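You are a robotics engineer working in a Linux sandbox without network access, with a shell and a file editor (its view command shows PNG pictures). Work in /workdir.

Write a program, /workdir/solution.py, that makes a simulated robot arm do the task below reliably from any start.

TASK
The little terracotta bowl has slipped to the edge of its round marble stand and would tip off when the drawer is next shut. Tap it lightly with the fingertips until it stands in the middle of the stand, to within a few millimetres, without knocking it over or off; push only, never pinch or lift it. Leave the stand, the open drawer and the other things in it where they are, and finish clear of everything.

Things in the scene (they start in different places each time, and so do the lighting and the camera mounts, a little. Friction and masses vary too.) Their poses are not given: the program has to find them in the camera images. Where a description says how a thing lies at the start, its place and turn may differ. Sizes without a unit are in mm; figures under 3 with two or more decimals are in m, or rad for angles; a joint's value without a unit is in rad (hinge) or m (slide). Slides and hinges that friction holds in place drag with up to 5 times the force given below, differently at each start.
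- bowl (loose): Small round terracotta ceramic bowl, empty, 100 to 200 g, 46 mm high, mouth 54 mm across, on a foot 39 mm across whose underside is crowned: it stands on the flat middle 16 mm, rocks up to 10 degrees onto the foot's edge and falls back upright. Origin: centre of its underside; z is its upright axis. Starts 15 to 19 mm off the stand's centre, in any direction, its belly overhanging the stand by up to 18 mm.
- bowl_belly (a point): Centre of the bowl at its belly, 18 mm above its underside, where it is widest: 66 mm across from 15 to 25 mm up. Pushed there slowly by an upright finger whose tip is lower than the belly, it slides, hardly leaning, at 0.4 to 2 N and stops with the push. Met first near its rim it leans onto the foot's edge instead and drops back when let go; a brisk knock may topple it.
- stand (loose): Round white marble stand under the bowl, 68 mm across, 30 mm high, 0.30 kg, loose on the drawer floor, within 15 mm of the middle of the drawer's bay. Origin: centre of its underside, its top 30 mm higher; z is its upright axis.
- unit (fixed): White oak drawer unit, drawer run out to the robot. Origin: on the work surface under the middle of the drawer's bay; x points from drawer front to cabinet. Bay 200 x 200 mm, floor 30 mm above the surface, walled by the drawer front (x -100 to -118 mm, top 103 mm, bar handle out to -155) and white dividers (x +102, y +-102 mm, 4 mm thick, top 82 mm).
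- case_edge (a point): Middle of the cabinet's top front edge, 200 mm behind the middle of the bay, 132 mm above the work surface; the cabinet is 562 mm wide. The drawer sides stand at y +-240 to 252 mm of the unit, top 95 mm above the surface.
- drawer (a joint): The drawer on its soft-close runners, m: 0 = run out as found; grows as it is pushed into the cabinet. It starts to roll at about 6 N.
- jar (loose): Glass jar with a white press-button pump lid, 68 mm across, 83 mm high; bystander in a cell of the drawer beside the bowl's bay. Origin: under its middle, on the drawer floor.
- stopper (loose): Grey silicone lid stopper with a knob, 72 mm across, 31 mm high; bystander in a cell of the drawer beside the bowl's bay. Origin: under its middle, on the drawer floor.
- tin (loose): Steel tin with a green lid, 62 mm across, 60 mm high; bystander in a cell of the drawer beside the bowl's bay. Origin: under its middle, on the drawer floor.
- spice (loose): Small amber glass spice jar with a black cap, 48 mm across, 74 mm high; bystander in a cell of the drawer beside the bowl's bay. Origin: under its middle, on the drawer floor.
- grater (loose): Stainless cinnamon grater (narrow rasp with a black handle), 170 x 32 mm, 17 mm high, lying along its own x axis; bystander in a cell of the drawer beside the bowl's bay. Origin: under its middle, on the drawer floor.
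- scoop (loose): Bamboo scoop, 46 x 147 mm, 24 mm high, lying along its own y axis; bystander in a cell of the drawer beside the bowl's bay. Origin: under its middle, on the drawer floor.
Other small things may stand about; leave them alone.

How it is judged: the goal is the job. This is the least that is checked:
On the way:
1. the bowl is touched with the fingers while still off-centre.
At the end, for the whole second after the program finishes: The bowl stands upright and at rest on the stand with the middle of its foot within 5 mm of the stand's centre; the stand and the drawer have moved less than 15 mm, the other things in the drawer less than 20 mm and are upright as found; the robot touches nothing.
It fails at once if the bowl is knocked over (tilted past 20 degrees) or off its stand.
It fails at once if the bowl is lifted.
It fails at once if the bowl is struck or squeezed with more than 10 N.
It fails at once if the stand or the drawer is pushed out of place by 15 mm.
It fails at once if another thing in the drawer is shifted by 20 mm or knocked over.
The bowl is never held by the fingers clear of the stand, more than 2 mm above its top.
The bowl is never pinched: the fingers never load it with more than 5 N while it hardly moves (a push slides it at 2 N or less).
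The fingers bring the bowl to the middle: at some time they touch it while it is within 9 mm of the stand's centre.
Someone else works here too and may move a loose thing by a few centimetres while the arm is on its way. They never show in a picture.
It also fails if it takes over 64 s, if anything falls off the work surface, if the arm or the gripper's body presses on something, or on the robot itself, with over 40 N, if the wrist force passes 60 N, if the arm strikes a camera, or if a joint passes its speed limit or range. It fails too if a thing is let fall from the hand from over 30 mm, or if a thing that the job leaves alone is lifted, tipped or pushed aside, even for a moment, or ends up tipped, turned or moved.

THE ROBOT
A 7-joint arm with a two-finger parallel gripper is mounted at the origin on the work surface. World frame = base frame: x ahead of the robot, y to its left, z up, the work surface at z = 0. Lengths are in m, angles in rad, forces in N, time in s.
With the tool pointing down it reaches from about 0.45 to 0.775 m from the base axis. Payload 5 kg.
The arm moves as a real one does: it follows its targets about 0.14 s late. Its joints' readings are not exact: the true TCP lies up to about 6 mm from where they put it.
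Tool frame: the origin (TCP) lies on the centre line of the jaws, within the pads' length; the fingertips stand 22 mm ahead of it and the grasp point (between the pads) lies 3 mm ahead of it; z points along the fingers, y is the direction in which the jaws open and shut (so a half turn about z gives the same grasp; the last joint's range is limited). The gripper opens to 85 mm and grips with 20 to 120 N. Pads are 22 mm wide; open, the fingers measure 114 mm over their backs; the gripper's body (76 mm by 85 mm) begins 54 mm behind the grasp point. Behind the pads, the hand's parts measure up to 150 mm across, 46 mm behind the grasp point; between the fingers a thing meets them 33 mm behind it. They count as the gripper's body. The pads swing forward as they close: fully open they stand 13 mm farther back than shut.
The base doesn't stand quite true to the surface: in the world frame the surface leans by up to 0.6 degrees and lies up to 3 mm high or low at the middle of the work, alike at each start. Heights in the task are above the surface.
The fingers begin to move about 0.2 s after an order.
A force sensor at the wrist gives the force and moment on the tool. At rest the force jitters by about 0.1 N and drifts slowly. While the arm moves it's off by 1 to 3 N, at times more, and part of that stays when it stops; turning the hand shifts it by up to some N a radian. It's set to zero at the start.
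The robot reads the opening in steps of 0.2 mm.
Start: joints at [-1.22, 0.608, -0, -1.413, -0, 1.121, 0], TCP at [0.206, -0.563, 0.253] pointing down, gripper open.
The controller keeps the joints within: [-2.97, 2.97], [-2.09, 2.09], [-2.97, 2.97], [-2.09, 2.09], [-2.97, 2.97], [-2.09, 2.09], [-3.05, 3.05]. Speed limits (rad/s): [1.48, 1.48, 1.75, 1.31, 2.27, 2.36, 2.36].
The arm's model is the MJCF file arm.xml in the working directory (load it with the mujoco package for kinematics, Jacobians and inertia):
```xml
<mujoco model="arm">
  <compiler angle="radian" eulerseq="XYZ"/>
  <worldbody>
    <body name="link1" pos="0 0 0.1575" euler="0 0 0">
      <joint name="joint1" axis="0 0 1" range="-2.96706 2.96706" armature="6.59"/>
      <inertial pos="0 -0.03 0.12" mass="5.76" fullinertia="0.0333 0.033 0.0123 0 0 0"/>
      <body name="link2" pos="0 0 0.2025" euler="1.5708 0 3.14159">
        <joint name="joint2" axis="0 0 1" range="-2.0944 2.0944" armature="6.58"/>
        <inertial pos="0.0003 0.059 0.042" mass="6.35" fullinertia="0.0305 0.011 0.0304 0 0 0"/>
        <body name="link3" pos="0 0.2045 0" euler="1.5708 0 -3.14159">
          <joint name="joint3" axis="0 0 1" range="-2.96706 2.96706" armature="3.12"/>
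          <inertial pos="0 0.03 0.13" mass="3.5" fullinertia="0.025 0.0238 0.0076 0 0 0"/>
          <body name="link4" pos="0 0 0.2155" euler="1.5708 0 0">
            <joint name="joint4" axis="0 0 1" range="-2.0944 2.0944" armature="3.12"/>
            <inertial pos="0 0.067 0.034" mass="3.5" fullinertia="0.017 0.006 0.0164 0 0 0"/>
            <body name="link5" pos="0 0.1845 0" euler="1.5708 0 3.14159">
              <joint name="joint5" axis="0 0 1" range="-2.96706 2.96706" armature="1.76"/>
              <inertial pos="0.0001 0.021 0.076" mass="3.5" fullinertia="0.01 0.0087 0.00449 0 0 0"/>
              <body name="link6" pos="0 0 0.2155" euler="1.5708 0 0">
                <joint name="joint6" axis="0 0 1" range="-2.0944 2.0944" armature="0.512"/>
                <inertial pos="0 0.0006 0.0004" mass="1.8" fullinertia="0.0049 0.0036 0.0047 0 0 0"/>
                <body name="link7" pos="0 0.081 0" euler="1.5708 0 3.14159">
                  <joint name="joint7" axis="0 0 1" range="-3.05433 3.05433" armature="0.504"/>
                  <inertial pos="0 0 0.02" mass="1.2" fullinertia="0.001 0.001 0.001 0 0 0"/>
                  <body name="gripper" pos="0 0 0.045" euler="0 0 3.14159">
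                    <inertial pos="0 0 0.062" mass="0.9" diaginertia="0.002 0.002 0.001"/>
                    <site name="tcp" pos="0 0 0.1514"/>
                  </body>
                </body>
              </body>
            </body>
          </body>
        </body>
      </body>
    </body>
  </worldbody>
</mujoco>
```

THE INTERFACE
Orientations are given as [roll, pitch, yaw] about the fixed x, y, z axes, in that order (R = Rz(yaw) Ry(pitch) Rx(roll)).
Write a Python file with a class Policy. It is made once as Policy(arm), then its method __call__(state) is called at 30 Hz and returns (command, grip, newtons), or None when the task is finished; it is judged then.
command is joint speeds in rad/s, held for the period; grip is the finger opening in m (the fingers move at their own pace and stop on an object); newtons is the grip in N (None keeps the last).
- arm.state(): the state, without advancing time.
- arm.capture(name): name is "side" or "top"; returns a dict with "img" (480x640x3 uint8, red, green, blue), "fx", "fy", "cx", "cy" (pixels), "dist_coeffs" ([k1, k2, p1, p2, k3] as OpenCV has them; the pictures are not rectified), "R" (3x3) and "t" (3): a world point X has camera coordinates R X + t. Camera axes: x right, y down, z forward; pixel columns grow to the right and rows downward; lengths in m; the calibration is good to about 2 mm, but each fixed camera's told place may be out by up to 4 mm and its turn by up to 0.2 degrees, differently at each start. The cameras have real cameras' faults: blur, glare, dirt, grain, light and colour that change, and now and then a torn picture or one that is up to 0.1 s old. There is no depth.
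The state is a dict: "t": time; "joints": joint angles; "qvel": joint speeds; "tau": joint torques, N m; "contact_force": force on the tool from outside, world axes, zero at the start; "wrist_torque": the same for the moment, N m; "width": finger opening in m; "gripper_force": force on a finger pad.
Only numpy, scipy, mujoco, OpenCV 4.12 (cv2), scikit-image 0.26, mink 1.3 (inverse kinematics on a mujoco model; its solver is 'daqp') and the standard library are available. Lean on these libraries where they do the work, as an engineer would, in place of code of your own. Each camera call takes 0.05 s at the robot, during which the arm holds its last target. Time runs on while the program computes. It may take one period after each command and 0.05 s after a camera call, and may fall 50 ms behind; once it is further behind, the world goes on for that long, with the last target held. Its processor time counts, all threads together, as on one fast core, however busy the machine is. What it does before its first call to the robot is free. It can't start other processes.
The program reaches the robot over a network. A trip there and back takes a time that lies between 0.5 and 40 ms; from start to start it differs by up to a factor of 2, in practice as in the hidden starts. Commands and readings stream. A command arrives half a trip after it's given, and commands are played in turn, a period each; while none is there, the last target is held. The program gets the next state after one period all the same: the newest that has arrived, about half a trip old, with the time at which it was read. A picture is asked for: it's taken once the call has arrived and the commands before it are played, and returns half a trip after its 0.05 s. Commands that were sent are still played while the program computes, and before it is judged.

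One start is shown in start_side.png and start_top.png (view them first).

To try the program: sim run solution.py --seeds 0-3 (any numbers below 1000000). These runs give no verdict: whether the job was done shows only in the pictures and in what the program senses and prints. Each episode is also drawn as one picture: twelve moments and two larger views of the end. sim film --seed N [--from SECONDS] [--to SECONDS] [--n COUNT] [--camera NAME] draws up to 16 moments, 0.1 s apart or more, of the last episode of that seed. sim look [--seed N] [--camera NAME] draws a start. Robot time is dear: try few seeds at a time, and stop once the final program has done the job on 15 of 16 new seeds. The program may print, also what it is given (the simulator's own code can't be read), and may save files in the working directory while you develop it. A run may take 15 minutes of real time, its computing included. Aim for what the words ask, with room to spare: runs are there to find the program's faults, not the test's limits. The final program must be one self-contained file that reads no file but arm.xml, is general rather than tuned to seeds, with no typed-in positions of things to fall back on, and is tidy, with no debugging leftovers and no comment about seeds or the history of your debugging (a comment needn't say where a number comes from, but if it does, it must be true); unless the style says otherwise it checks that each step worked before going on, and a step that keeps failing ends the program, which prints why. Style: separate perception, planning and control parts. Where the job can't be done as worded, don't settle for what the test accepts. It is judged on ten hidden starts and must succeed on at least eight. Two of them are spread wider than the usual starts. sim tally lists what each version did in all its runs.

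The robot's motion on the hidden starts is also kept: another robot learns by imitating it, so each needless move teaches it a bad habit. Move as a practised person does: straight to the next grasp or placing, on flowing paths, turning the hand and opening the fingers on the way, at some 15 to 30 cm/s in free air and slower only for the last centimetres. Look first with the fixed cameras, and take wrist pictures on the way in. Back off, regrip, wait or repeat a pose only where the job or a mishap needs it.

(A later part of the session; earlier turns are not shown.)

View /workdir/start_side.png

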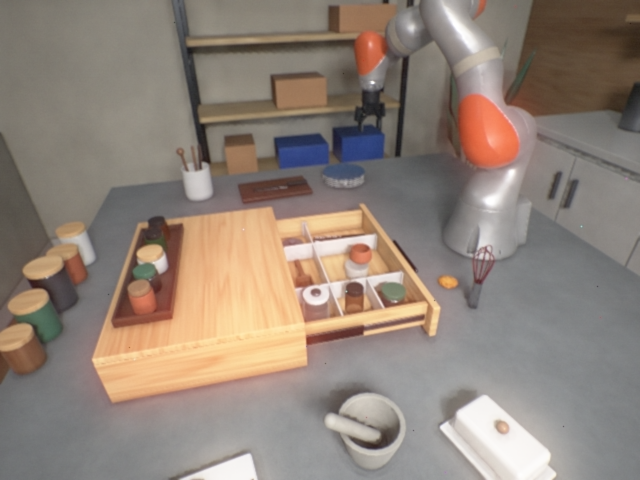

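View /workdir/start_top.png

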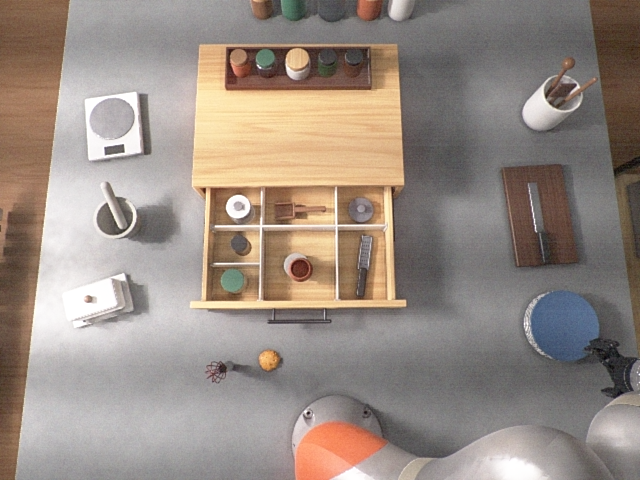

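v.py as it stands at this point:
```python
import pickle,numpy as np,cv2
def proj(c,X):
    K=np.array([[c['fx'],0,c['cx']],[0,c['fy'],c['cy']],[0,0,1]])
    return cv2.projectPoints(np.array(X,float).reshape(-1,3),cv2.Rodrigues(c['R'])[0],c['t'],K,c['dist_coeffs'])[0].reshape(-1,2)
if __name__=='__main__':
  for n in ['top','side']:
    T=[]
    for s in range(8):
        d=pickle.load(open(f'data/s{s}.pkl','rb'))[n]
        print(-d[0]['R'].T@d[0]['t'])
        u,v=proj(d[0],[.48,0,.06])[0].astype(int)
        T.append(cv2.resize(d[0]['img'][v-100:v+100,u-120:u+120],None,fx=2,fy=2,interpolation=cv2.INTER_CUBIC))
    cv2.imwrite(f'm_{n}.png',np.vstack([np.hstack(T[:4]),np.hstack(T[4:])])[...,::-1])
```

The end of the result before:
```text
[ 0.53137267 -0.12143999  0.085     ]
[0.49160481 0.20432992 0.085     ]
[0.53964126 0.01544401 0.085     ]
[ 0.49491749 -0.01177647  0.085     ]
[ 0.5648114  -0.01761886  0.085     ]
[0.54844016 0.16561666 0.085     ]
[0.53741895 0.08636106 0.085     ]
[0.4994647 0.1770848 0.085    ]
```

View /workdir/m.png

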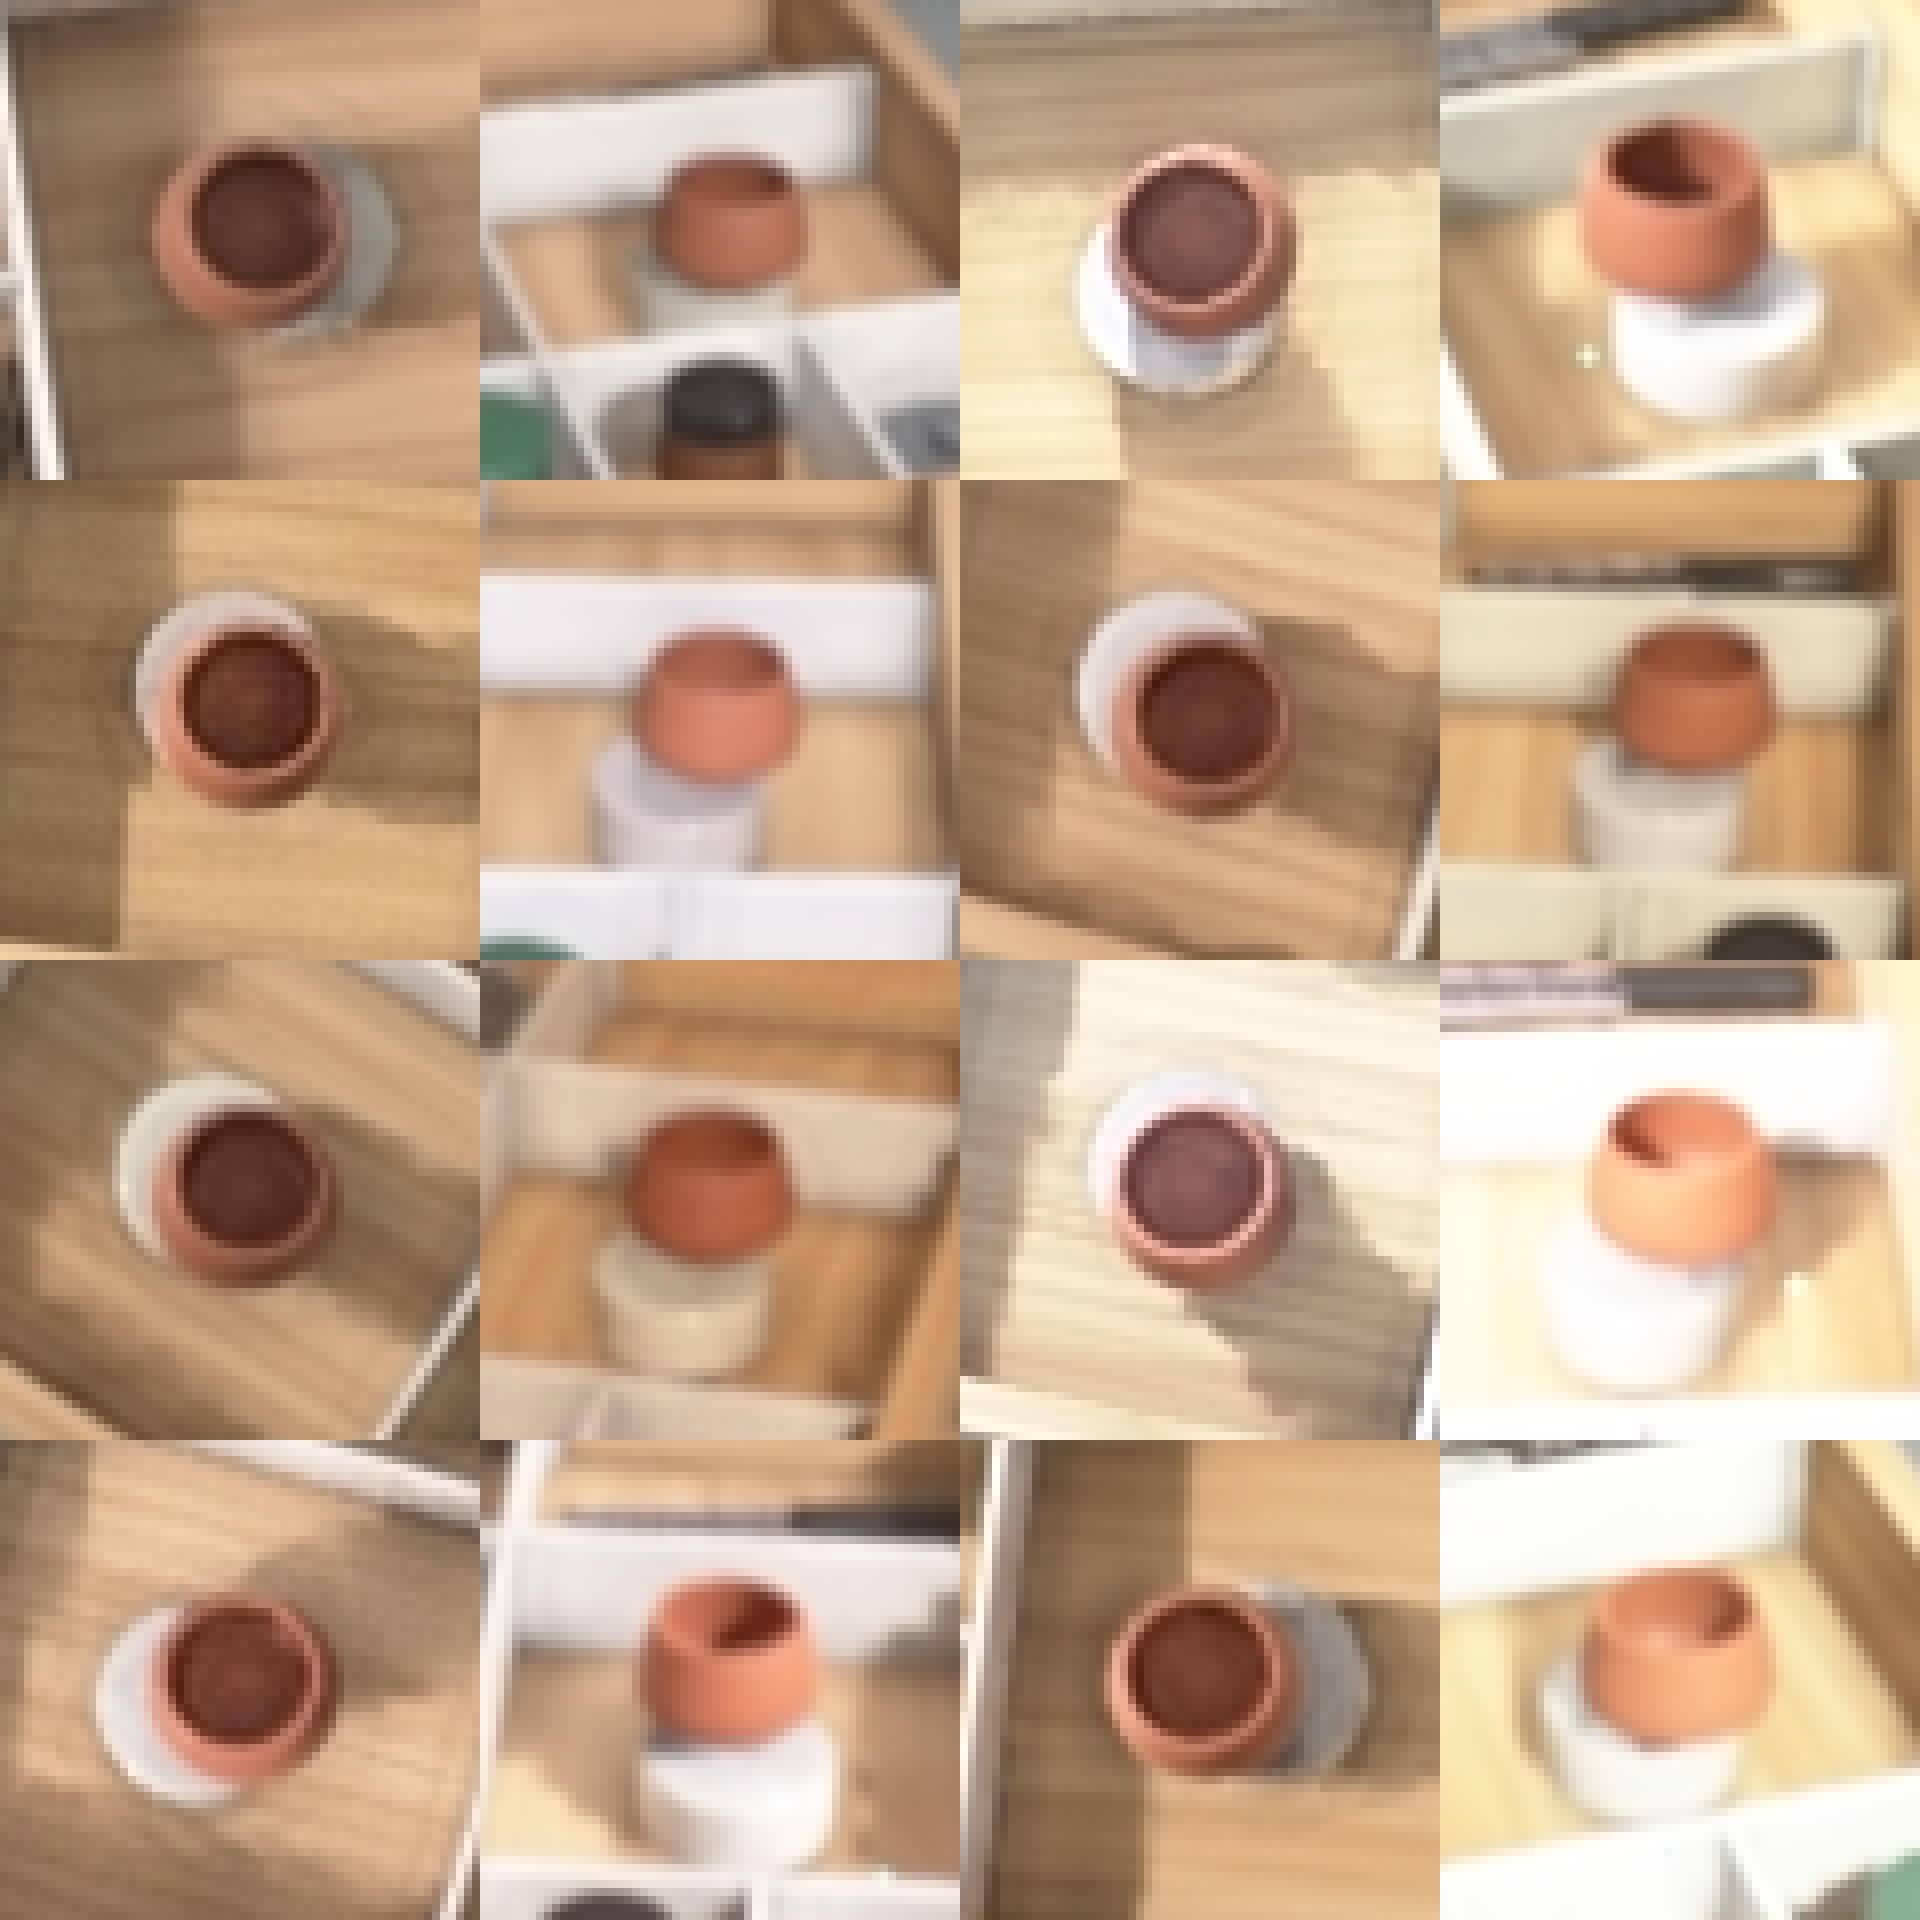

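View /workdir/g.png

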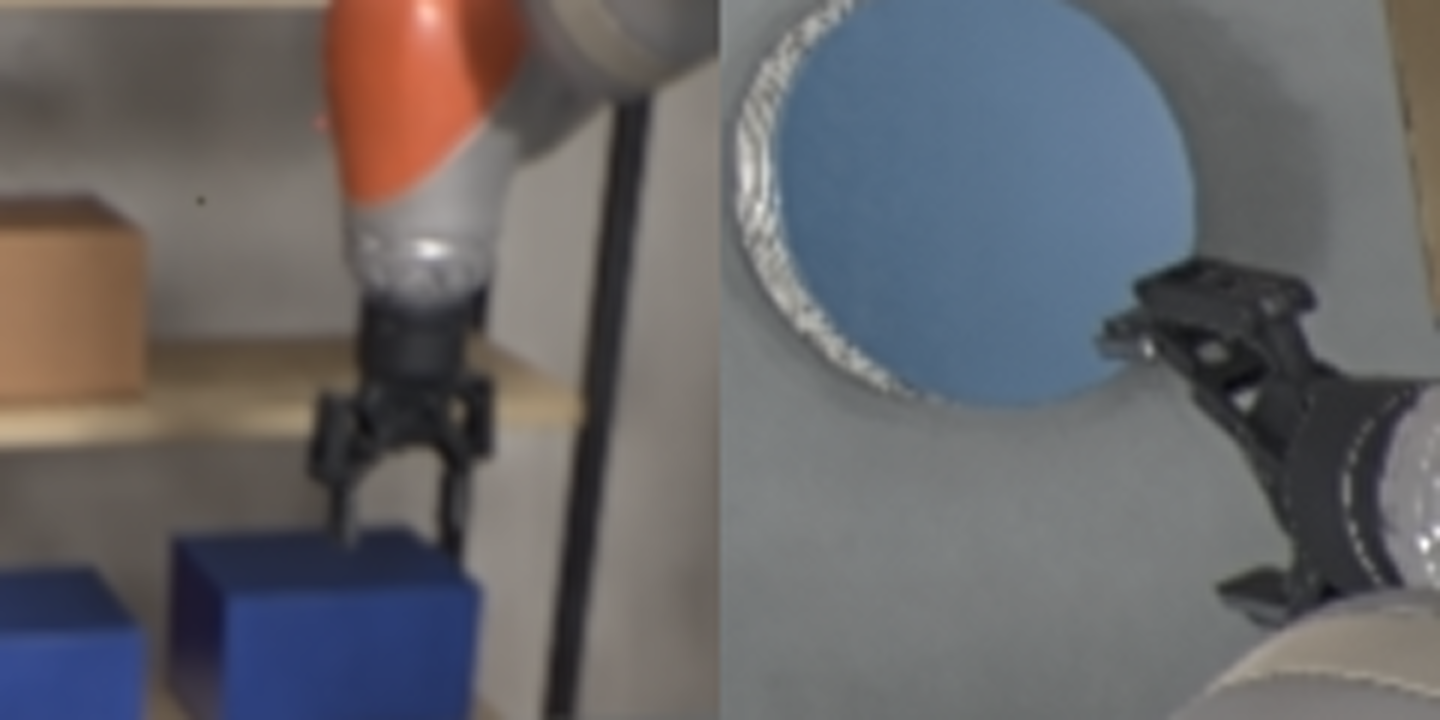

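```bash
cd /workdir; cat > v3.py <<'E'
from v import *
B=np.load('B.npy');T=[]
for s in range(8):
    D=pickle.load(open(f'data/s{s}.pkl','rb'));X=B[s].copy();X[2]=.07
    col=[]
    for n in ['top','side']:
        u,v=proj(D[n][0],X)[0].astype(int)
        ims=np.array([d['img'] for d in D[n]],np.float32)
        print(s,n,ims.mean((1,2,3)).round(1),[np.round(cv2.phaseCorrelate(ims[0,100:380,150:450,1].copy(),i[100:380,150:450,1].copy())[0],2).tolist() for i in ims[1:]], ims[:,v-24:v+24,u-24:u+24].std(0).mean())
        im=ims[0][v-24:v+24,u-24:u+24]
        L=np.log(im+10)
        for f in [im,(L[...,0]-L[...,1])*400,(L[...,1]-L[...,2])*500+40]:
            if f.ndim==2:f=np.dstack([f]*3)
            col.append(cv2.resize(np.clip(f,0,255).astype(np.uint8),None,fx=5,fy=5,interpolation=cv2.INTER_NEAREST))
    T.append(np.vstack(col))
cv2.imwrite('m.png',np.hstack(T)[...,::-1])
E
python v3.py
```

View /workdir/m.png

```text
0 top [143.4 143.4 143.4 143.4 143.4 143.4] [[-0.0, 0.01], [0.0, 0.0], [-0.01, 0.0], [-0.0, 0.01], [-0.02, 0.02]] 0.8006432
0 side [138.3 128.  138.3 138.3 133.4 142. ] [[-0.03, -0.02], [-0.02, -0.01], [-0.0, -0.0], [-0.02, -0.02], [-0.0, -0.0]] 4.9019947
1 top [165. 165. 165. 165. 165. 165.] [[-0.0, -0.01], [0.01, -0.0], [0.0, -0.0], [-0.02, -0.0], [-0.0, -0.01]] 0.67646784
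1 side [162.8 162.7 162.8 155.5 158.9 167.6] [[0.01, 0.0], [0.0, -0.0], [-0.0, 0.0], [-0.0, -0.01], [0.01, 0.02]] 6.3041573
2 top [131.6 131.5 131.6 131.6 131.7 131.5] [[-0.01, 0.01], [-0.01, 0.0], [-0.01, -0.01], [-0.0, -0.01], [-0.0, 0.0]] 4.146911
2 side [141.3 138.1 141.3 141.3 141.3 141.3] [[-0.01, 0.0], [-0.01, -0.01], [0.0, -0.01], [0.0, -0.0], [-0.02, -0.01]] 1.4749942
3 top [143. 143. 143. 143. 143. 143.] [[0.0, 0.0], [-0.0, -0.01], [0.0, -0.0], [-0.0, 0.0], [0.01, -0.0]] 1.1540211
3 side [127.1 123.9 124.2 124.  132.6 127.1] [[-0.01, 0.0], [0.0, -0.02], [-0.0, 0.0], [0.0, 0.0], [-0.01, -0.0]] 3.6088657
4 top [133.5 133.6 133.7 133.8 133.7 133.5] [[0.01, -0.01], [0.01, -0.01], [0.02, 0.0], [0.02, 0.02], [0.01, -0.01]] 4.0290036
4 side [116.  115.9 116.1 116.2 116.2 116.2] [[0.03, -0.01], [0.02, -0.04], [0.03, 0.02], [0.02, -0.02], [0.04, 0.0]] 3.3619962
5 top [174.1 174.1 174.1 174.1 174.1 174.1] [[0.01, 0.0], [-0.0, 0.0], [0.0, -0.01], [-0.01, 0.0], [0.0, -0.0]] 0.5722312
5 side [190.  190.3 190.1 183.1 190.  190. ] [[0.01, 0.0], [-0.0, -0.02], [0.01, -0.03], [0.0, -0.01], [0.0, 0.01]] 1.6939607
6 top [135.3 135.3 135.1 135.  135.1 135.1] [[-0.0, 0.02], [0.01, 0.01], [0.02, 0.01], [-0.01, 0.03], [0.01, 0.01]] 4.6422443
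6 side [150.3 149.8 149.6 150.  150.5 150.3] [[-0.01, -0.01], [-0.01, -0.0], [-0.0, -0.0], [-0.0, -0.0], [-0.01, -0.02]] 6.873438
7 top [140.3 140.3 140.3 140.3 140.3 140.3] [[0.0, -0.0], [0.02, -0.0], [-0.0, 0.01], [0.0, -0.01], [0.01, -0.02]] 0.93929034
7 side [168.2 170.4 168.2 170.  168.4 168.3] [[-0.0, -0.01], [-0.02, -0.01], [-0.01, -0.01], [-0.0, 0.0], [-0.01, -0.01]] 1.7236257
```

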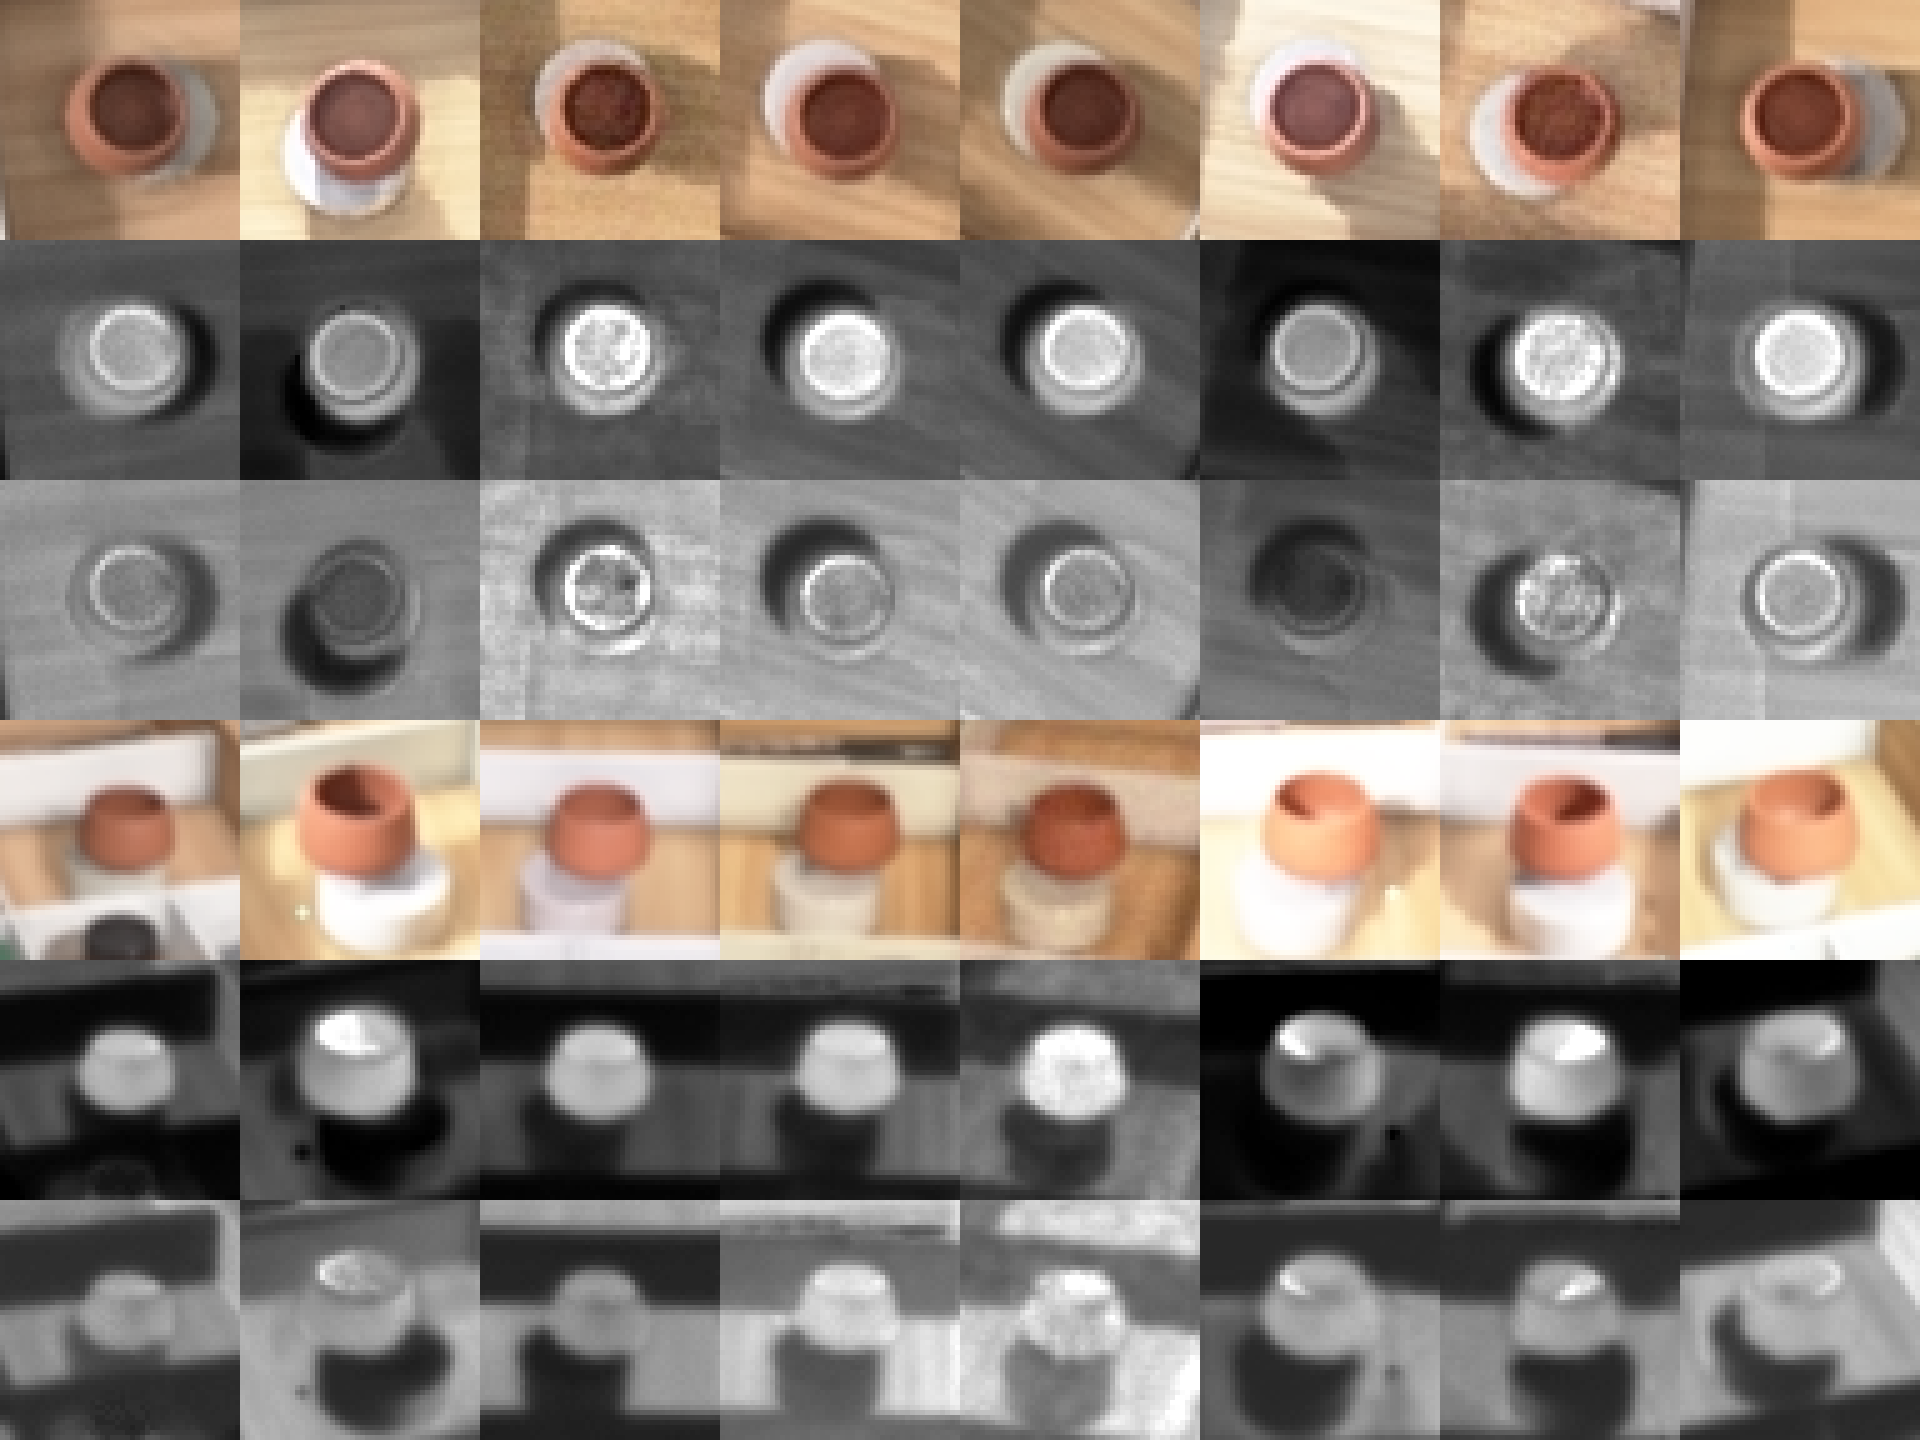

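```bash
cd /workdir; cat > perc.py <<'E'
import cv2
import numpy as np
from scipy import ndimage, optimize
cv2.setNumThreads(1)
FLOOR_Z=.030; STAND_TOP=.060
BOWL_RINGS=[(0.0195,.062),(.028,.068),(.033,.076),(.033,.085),(.0305,.096),(.027,.106)]
MOUTH_RINGS=[(.0238,.106)]
STAND_RINGS=[(.034,.031),(.034,.059)]

def solid(rings):
    a=np.linspace(0,2*np.pi,48,endpoint=False)
    return np.vstack([np.c_[r*np.cos(a),r*np.sin(a),np.full_like(a,z)] for r,z in rings])
BOWL,MOUTH,STAND=solid(BOWL_RINGS),solid(MOUTH_RINGS),solid(STAND_RINGS)
GAMMA=1.0
def sample(img,uv):
    m=uv.reshape(-1,uv.shape[-2],2).astype(np.float32)
    out=cv2.remap(img,m,None,cv2.INTER_LINEAR,borderMode=cv2.BORDER_REPLICATE)
    return out.reshape(uv.shape[:-1]+img.shape[2:])
def at(xy,z=0.): return np.array([xy[0],xy[1],z])
class View:
    def __init__(s,shots):
        c=shots[0]
        s.R,s.t=np.asarray(c['R']),np.asarray(c['t']);s.dist=c['dist_coeffs'];s.f=np.array([c['fx'],c['fy']]);s.c=np.array([c['cx'],c['cy']])
        im=[x['img'] for x in shots]
        if len(im)==3: im=[np.maximum(np.minimum(im[0],im[1]),np.minimum(np.maximum(im[0],im[1]),im[2]))]
        s.rgb=cv2.GaussianBlur(im[0].astype(np.float32),(0,0),.6)
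        L=cv2.log(s.rgb+10)
        s.red=L[...,0]-L[...,1]; s.pale=L[...,2]-L[...,0]; s.dark=-L[...,0]
        if GAMMA!=1: s.rgb=255*(s.rgb/255)**GAMMA
    def project(s,X):
        P=np.asarray(X)@s.R.T+s.t; x,y=P[...,0]/P[...,2],P[...,1]/P[...,2]
        k1,k2,p1,p2,k3=s.dist;r=x*x+y*y;g=1+r*(k1+r*(k2+r*k3))
        return np.stack([x*g+2*p1*x*y+p2*(r+2*x*x),y*g+p1*(r+2*y*y)+2*p2*x*y],-1)*s.f+s.c
    def jac(s,X): return (s.project(X+1e-3*np.eye(3))-s.project(X)).T/1e-3
    def outline(s,pts,n=64):
        h=cv2.convexHull(s.project(pts).astype(np.float32))[:,0].astype(float);h=np.vstack([h,h[:1]])
        d=np.r_[0,np.cumsum(np.linalg.norm(np.diff(h,axis=0),axis=1))];u=np.linspace(0,d[-1],n,endpoint=False)
        p=np.c_[np.interp(u,d,h[:,0]),np.interp(u,d,h[:,1])]
        t=np.roll(p,-1,0)-np.roll(p,1,0);t/=np.linalg.norm(t,axis=1)[:,None]
        return p,np.c_[t[:,1],-t[:,0]]
def outside(uv,outline):
    p,n=outline
    return (uv@n.T-(p*n).sum(1)).max(-1)
def grid(r,step):
    a=np.arange(-r,r+step/2,step);return np.stack(np.meshgrid(a,a,indexing='ij'),-1).reshape(-1,2)
def coarse_bowl(views):
    st=.003
    G=np.stack(np.meshgrid(np.arange(.25,.9,st),np.arange(-.5,.5,st),[.086],indexing='ij'),-1)[:,:,0]
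    sc=[]
    for v in views:
        r=sample(v.red,v.project(G))
        sc.append(cv2.GaussianBlur(r,(0,0),.016/st)-cv2.GaussianBlur(r,(0,0),.04/st))
    sc=np.prod(np.maximum(sc,0),0);i=np.unravel_index(sc.argmax(),sc.shape)
    far=np.linalg.norm(G-G[i],axis=-1)>.05
    return G[i][:2],sc.max(),sc[far].max()
def search(v,feat,shape,xy,offs,hide=(),cap=.15):
    p,n=v.outline(shape+at(xy));J=v.jac(shape.mean(0)+at(xy))[:,:2]
    P=p+(offs@J.T)[:,None]
    c=np.tanh((sample(feat,P-1.2*n)-sample(feat,P+1.2*n))/cap)
    for h in hide: c=c*(outside(P,h)>1.0)
    return c.mean(1)
def edges(v,feat,p,n,hide=(),mc=.04):
    t=np.arange(-2.5,2.51,.25)
    P=p[:,None]+t[:,None]*n[:,None]
    rgb=sample(v.rgb,P);f=sample(feat,P)
    step=rgb[:,2:5].mean(1)-rgb[:,-5:-2].mean(1);mag=np.linalg.norm(step,axis=1)+1e-6
    prof=np.einsum('ijk,ik->ij',rgb,step/mag[:,None])
    g=prof[:,:-4]-prof[:,4:]
    g=np.maximum(g-.5*g.max(1,keepdims=True),0)+1e-9
    off=g@t[2:-2]/g.sum(1)
    con=f[:,2:5].mean(1)-f[:,-5:-2].mean(1)
    w=np.clip(con/mc-.5,0,1)*np.clip(mag/50,0,1)
    for h in hide: w=w*np.clip(np.minimum(outside(p-1.5*n,h),outside(p+1.5*n,h))-.3,0,1)
    return off,w
def refine(v,parts,xy,hide=(),dbg=None):
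    xy=np.array(xy,float)
    for it in range(5):
        A=[];b=[];W=[]
        for feat,shape in parts:
            p,n=v.outline(shape+at(xy));o,w=edges(v,feat,p,n,hide)
            A.append(n@v.jac(shape.mean(0)+at(xy))[:,:2]);b.append(o);W.append(w)
            if dbg is not None and it==4: dbg.append((p,n,o,w))
        A=np.vstack(A);b=np.concatenate(b);W=np.concatenate(W)/(1+(b/.5)**2)
        H=A.T@(A*W[:,None])
        xy+=np.linalg.solve(H+1e4*np.eye(2),A.T@(W*b))
    return xy,H,W.sum()
def find_unit(v,xy):
    ridge=cv2.GaussianBlur(v.pale,(0,0),1.6)-cv2.GaussianBlur(v.pale,(0,0),4.)
    a=np.linspace(-.07,.17,20);b=np.linspace(-.21,.21,30)
    pts=np.r_[a+.102j,a-.102j,.102+1j*b]
    def score(c,yaw):
        w=(c[:,0]+1j*c[:,1])[:,None]+pts*np.exp(1j*yaw)
        return np.tanh(sample(ridge,v.project(np.stack([w.real,w.imag,np.full(w.shape,.058)],-1)))/.1).mean(1)
    c=xy;yaw=0
    for r,st,yr,ys in[(.05,.005,1.2,.04),(.005,.001,.04,.008)]:
        C=c+grid(r,st);Y=yaw+np.arange(-yr,yr+ys/2,ys)
        S=np.array([score(C,y) for y in Y]);i,j=np.unravel_index(S.argmax(),S.shape);c,yaw=C[j],Y[i]
    return c,yaw,S.max()
E
cat > t1.py <<'E'
import pickle,sys,time,perc,glob
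from perc import *
perc.GAMMA=float(sys.argv[1]);T=[]
np.set_printoptions(precision=1,suppress=True,linewidth=200)
for s in range(8):
    D=pickle.load(open(f'data/s{s}.pkl','rb'));t0=time.time()
    V=[View(D[n][:3]) for n in['top','side']]
    xy,a,b=coarse_bowl(V);print(s,xy*1e3,round(a,3),round(b,3))
    for v in V:
        dbg=[]
        g=grid(.021,.0015);bxy=xy+g[search(v,v.red,BOWL,xy,g).argmax()]
        b1=refine(v,[(v.red,BOWL)],bxy)[0]
        bxy,H,w=refine(v,[(v.red,BOWL)]+([(v.dark,MOUTH)] if v is V[0] else []),b1,dbg=dbg)
        hide=[v.outline(BOWL+at(bxy),24)]
        g=grid(.027,.0015);sxy=bxy+g[search(v,v.pale,STAND,bxy,g,hide).argmax()]
        s2,H2,w2=refine(v,[(v.pale,STAND)],sxy,hide,dbg)
        print('   ',bxy*1e3,(b1-bxy)*1e3,'off',(bxy-sxy)*1e3,(bxy-s2)*1e3,'%.1f'%(np.linalg.norm(bxy-s2)*1e3),np.array([w,w2]),np.sqrt(np.diag(np.linalg.inv(H2)))*1e3,[round(float((o*w).sum()/w.sum()),2) for p,n,o,w in dbg])
        u0=(v.project(at(xy,.07))-20).astype(int)
        im=cv2.resize((255*(v.rgb/255)**(1/perc.GAMMA))[u0[1]:u0[1]+40,u0[0]:u0[0]+40],None,fx=12,fy=12,interpolation=cv2.INTER_CUBIC).clip(0,255).astype(np.uint8)
        for p,n,o,w in dbg:
            for pi,ni,oi,wi in zip(p,n,o,w):
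                cv2.circle(im,tuple(((pi-u0+.5)*12).astype(int)),1,(0,0,255),-1)
                if wi>.2:cv2.circle(im,tuple(((pi+oi*ni-u0+.5)*12).astype(int)),2,(0,255,0),-1)
        T.append(im)
        if v is V[0]: S=s2
    t1=time.time();c,y,sc=find_unit(V[0],S);print('    unit',(S-c)*1e3,round(np.degrees(y),1),round(sc,2),t1-t0,time.time()-t1)
cv2.imwrite('m.png',np.vstack([np.hstack(T[i:i+4]) for i in range(0,16,4)])[...,::-1])
E
python t1.py 2.2; python t1.py 1
```

View /workdir/m.png

```text
0 [ 532. -119.] 0.021 0.009
    [ 534.3 -121.2] [-2.   1.4] off [-4.5 19.5] [-3.8 16.6] 17.0 [85.1 14.4] [1.4 0.9] [-0.47, 0.06, 0.21]
    [ 533.4 -112.6] [-0. -0.] off [ -9. -27.] [ -5.4 -30.8] 31.2 [54.3  5.9] [2.1 3.4] [-0.13, -0.48]
    unit [ 2. 10.] 5.5 0.7 0.12680315971374512 0.08652758598327637
1 [490. 199.] 0.029 0.006
    [491.1 206.1] [-1.5 -1.5] off [ 12. -15.] [ 10.9 -12.6] 16.7 [89.4 28. ] [0.7 0.8] [-0.27, 0.14, -0.07]
    [496.2 206.8] [ 0.2 -0.3] off [13.5 -3. ] [12.9 -4.1] 13.6 [32.9 27. ] [0.7 1.4] [-0.27, -0.07]
    unit [-7. -5.] 1.4 0.6 0.12858271598815918 0.08125519752502441
2 [541.  13.] 0.035 0.006
    [542.3  16.1] [-1.1  0.8] off [-18.   -4.5] [-14.6  -3.8] 15.1 [79.9 19.8] [0.9 1.1] [-0.35, 0.16, -0.0]
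    [546.4  27.5] [-0. -0.] off [-12.   9.] [-8.6 15.8] 18.0 [49.3  9.5] [1.4 3.5] [-0.05, -0.69]
    unit [-2.  4.] -12.8 0.76 0.07479262351989746 0.07760071754455566
3 [493. -17.] 0.035 0.01
    [494.5 -10.6] [-1.4 -1.6] off [-18. -12.] [-14.5  -8.6] 16.8 [69.9 25.6] [0.8 0.8] [-0.57, 0.25, -0.04]
    [494.3  -7.1] [ 0. -0.] off [-12.   -1.5] [-13.   -4.8] 13.9 [50.   8.7] [1.9 4.3] [0.2, -0.58]
    unit [-12.   0.] -15.1 0.74 0.07725119590759277 0.07975459098815918
4 [568. -20.] 0.037 0.012
    [565.5 -16.5] [-1.3 -1.3] off [-15.  -13.5] [-13.9 -10.4] 17.4 [67.  24.1] [0.9 0.8] [-0.39, 0.26, -0.07]
    [573.2  -8.4] [-0. -0.] off [-9.  -4.5] [-9.5 -3.7] 10.2 [52.2 14.5] [1.2 2. ] [-0.01, -0.6]
    unit [-3. -4.] -27.5 0.68 0.07523226737976074 0.08117294311523438
5 [547. 157.] 0.028 0.007
    [549.5 166.6] [-2.6 -2. ] off [-16.5  -9. ] [-14.9  -7. ] 16.5 [58.3 17. ] [0.9 1.2] [-0.54, 0.04, 0.01]
    [551.6 174. ] [-0.1 -0.1] off [-15.    4.5] [-13.5   1.9] 13.6 [33.1 22.8] [0.9 1.2] [-0.55, -0.22]
    unit [-14.  -2.] -11.5 0.46 0.11114716529846191 0.08482074737548828
6 [535.  82.] 0.048 0.008
    [536.9  88.4] [ 0.1 -1.4] off [  0. -21.] [ -0.4 -17. ] 17.0 [72.6 23.8] [0.9 0.8] [-0.41, 0.18, -0.12]
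    [539.9  95.2] [-0.  0.] off [ 6. -9.] [  2.7 -12.3] 12.6 [42.4 24.4] [0.9 2.4] [-0.15, -0.05]
    unit [ 8. -2.] -15.6 0.7 0.08973574638366699 0.08892536163330078
7 [499. 172.] 0.03 0.012
    [498.1 172.8] [-0.6 -1.9] off [-10.5  13.5] [-8.9 11.6] 14.6 [34.6 20.8] [1.  0.8] [-0.17, 0.69, -0.09]
    [504.3 181. ] [-0.  -0.1] off [-3.  25.5] [-3.5 23.6] 23.8 [41.9 14.7] [1.  1.8] [-0.2, -0.3]
    unit [-9.  6.] 1.8 0.72 0.1227269172668457 0.08363747596740723
0 [ 532. -119.] 0.021 0.009
    [ 534.1 -120.9] [-3.2  3. ] off [-4.5 19.5] [-3.4 17.1] 17.4 [74.3 17.3] [1.3 0.8] [-0.69, -0.22, 0.17]
    [ 533.5 -112.5] [-0.1 -0.5] off [ -9. -27.] [ -5.9 -28.8] 29.4 [38.   9.3] [2.  2.4] [-0.43, -0.35]
    unit [ 1. 10.] 5.5 0.7 0.1312851905822754 0.08908963203430176
1 [490. 199.] 0.029 0.006
    [491.1 206.2] [-0.3 -0.8] off [ 12. -15.] [ 11.2 -12.6] 16.8 [89.5 28.1] [0.7 0.8] [-0.44, -0.08, -0.07]
    [497.3 207.5] [ 0.1 -0.6] off [13.5 -3. ] [14.  -4.4] 14.6 [30.2 26. ] [0.7 1.4] [-0.51, -0.01]
    unit [-7. -5.] 1.4 0.6 0.12375760078430176 0.09012341499328613
2 [541.  13.] 0.035 0.006
    [542.5  15.9] [-0.8  2.1] off [-18.  -6.] [-14.6  -4.3] 15.2 [80.6 20.1] [0.9 1.1] [-0.54, -0.08, -0.0]
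    [546.8  28. ] [-0.1 -0.4] off [-12.   9.] [-9.  14.6] 17.1 [40.7  8.9] [1.4 3.6] [-0.33, -0.63]
    unit [-2.  4.] -12.8 0.76 0.08006167411804199 0.09223556518554688
3 [493. -17.] 0.035 0.01
    [494.8 -10.7] [-0.7 -1.6] off [-18. -12.] [-14.5  -9. ] 17.0 [81.3 25.8] [0.8 0.8] [-0.72, -0.03, -0.04]
    [494.7  -6.2] [-0. -0.] off [-12.   -1.5] [-13.1  -3.4] 13.5 [49.   8.7] [1.9 4. ] [-0.13, -0.58]
    unit [-12.   1.] -15.1 0.73 0.0804910659790039 0.08568358421325684
4 [568. -20.] 0.037 0.012
    [566.  -16.3] [-1.2 -1.4] off [-15.  -13.5] [-13.7 -10.5] 17.3 [82.7 24. ] [0.9 0.8] [-0.66, -0.07, -0.07]
    [573.8  -8.4] [-0. -0.] off [-9.  -4.5] [-9.6 -4.3] 10.5 [39.5 15.2] [1.2 2. ] [-0.32, -0.56]
    unit [-2. -4.] -27.5 0.68 0.08988571166992188 0.0897984504699707
5 [547. 157.] 0.028 0.007
    [549.9 167.2] [-1.3 -1.2] off [-16.5  -9. ] [-14.6  -6.5] 16.0 [83.2 10.6] [1.3 1.4] [-0.67, -0.21, 0.01]
    [551.2 174.7] [-0.1 -0.7] off [-16.5   4.5] [-16.9   3.7] 17.3 [28.1 14.1] [1.4 1.3] [-0.63, -0.5]
    unit [-14.  -2.] -11.5 0.46 0.11497068405151367 0.08860421180725098
6 [535.  82.] 0.048 0.008
    [537.3  88.4] [ 0.2 -1. ] off [  1.5 -19.5] [  0.3 -17.2] 17.2 [79.3 25.6] [0.8 0.7] [-0.58, -0.07, -0.09]
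    [541.   97.1] [-0.1 -0.3] off [ 7.5 -4.5] [  3.8 -10.8] 11.4 [31.7 21.6] [0.9 2.4] [-0.45, 0.09]
    unit [ 8. -1.] -15.6 0.69 0.07943201065063477 0.0890038013458252
7 [499. 172.] 0.03 0.012
    [498.1 172.6] [-0.7 -2. ] off [-10.5  12. ] [-9.4 11.4] 14.8 [34.5 21.3] [1.  0.7] [-0.39, 0.46, -0.11]
    [504.1 180.9] [-0.  -0.2] off [-3.  25.5] [-4.3 23.1] 23.5 [37.4 14.6] [1.1 1.8] [-0.43, -0.24]
    unit [-8.  6.] 1.8 0.72 0.11153769493103027 0.08386969566345215
```

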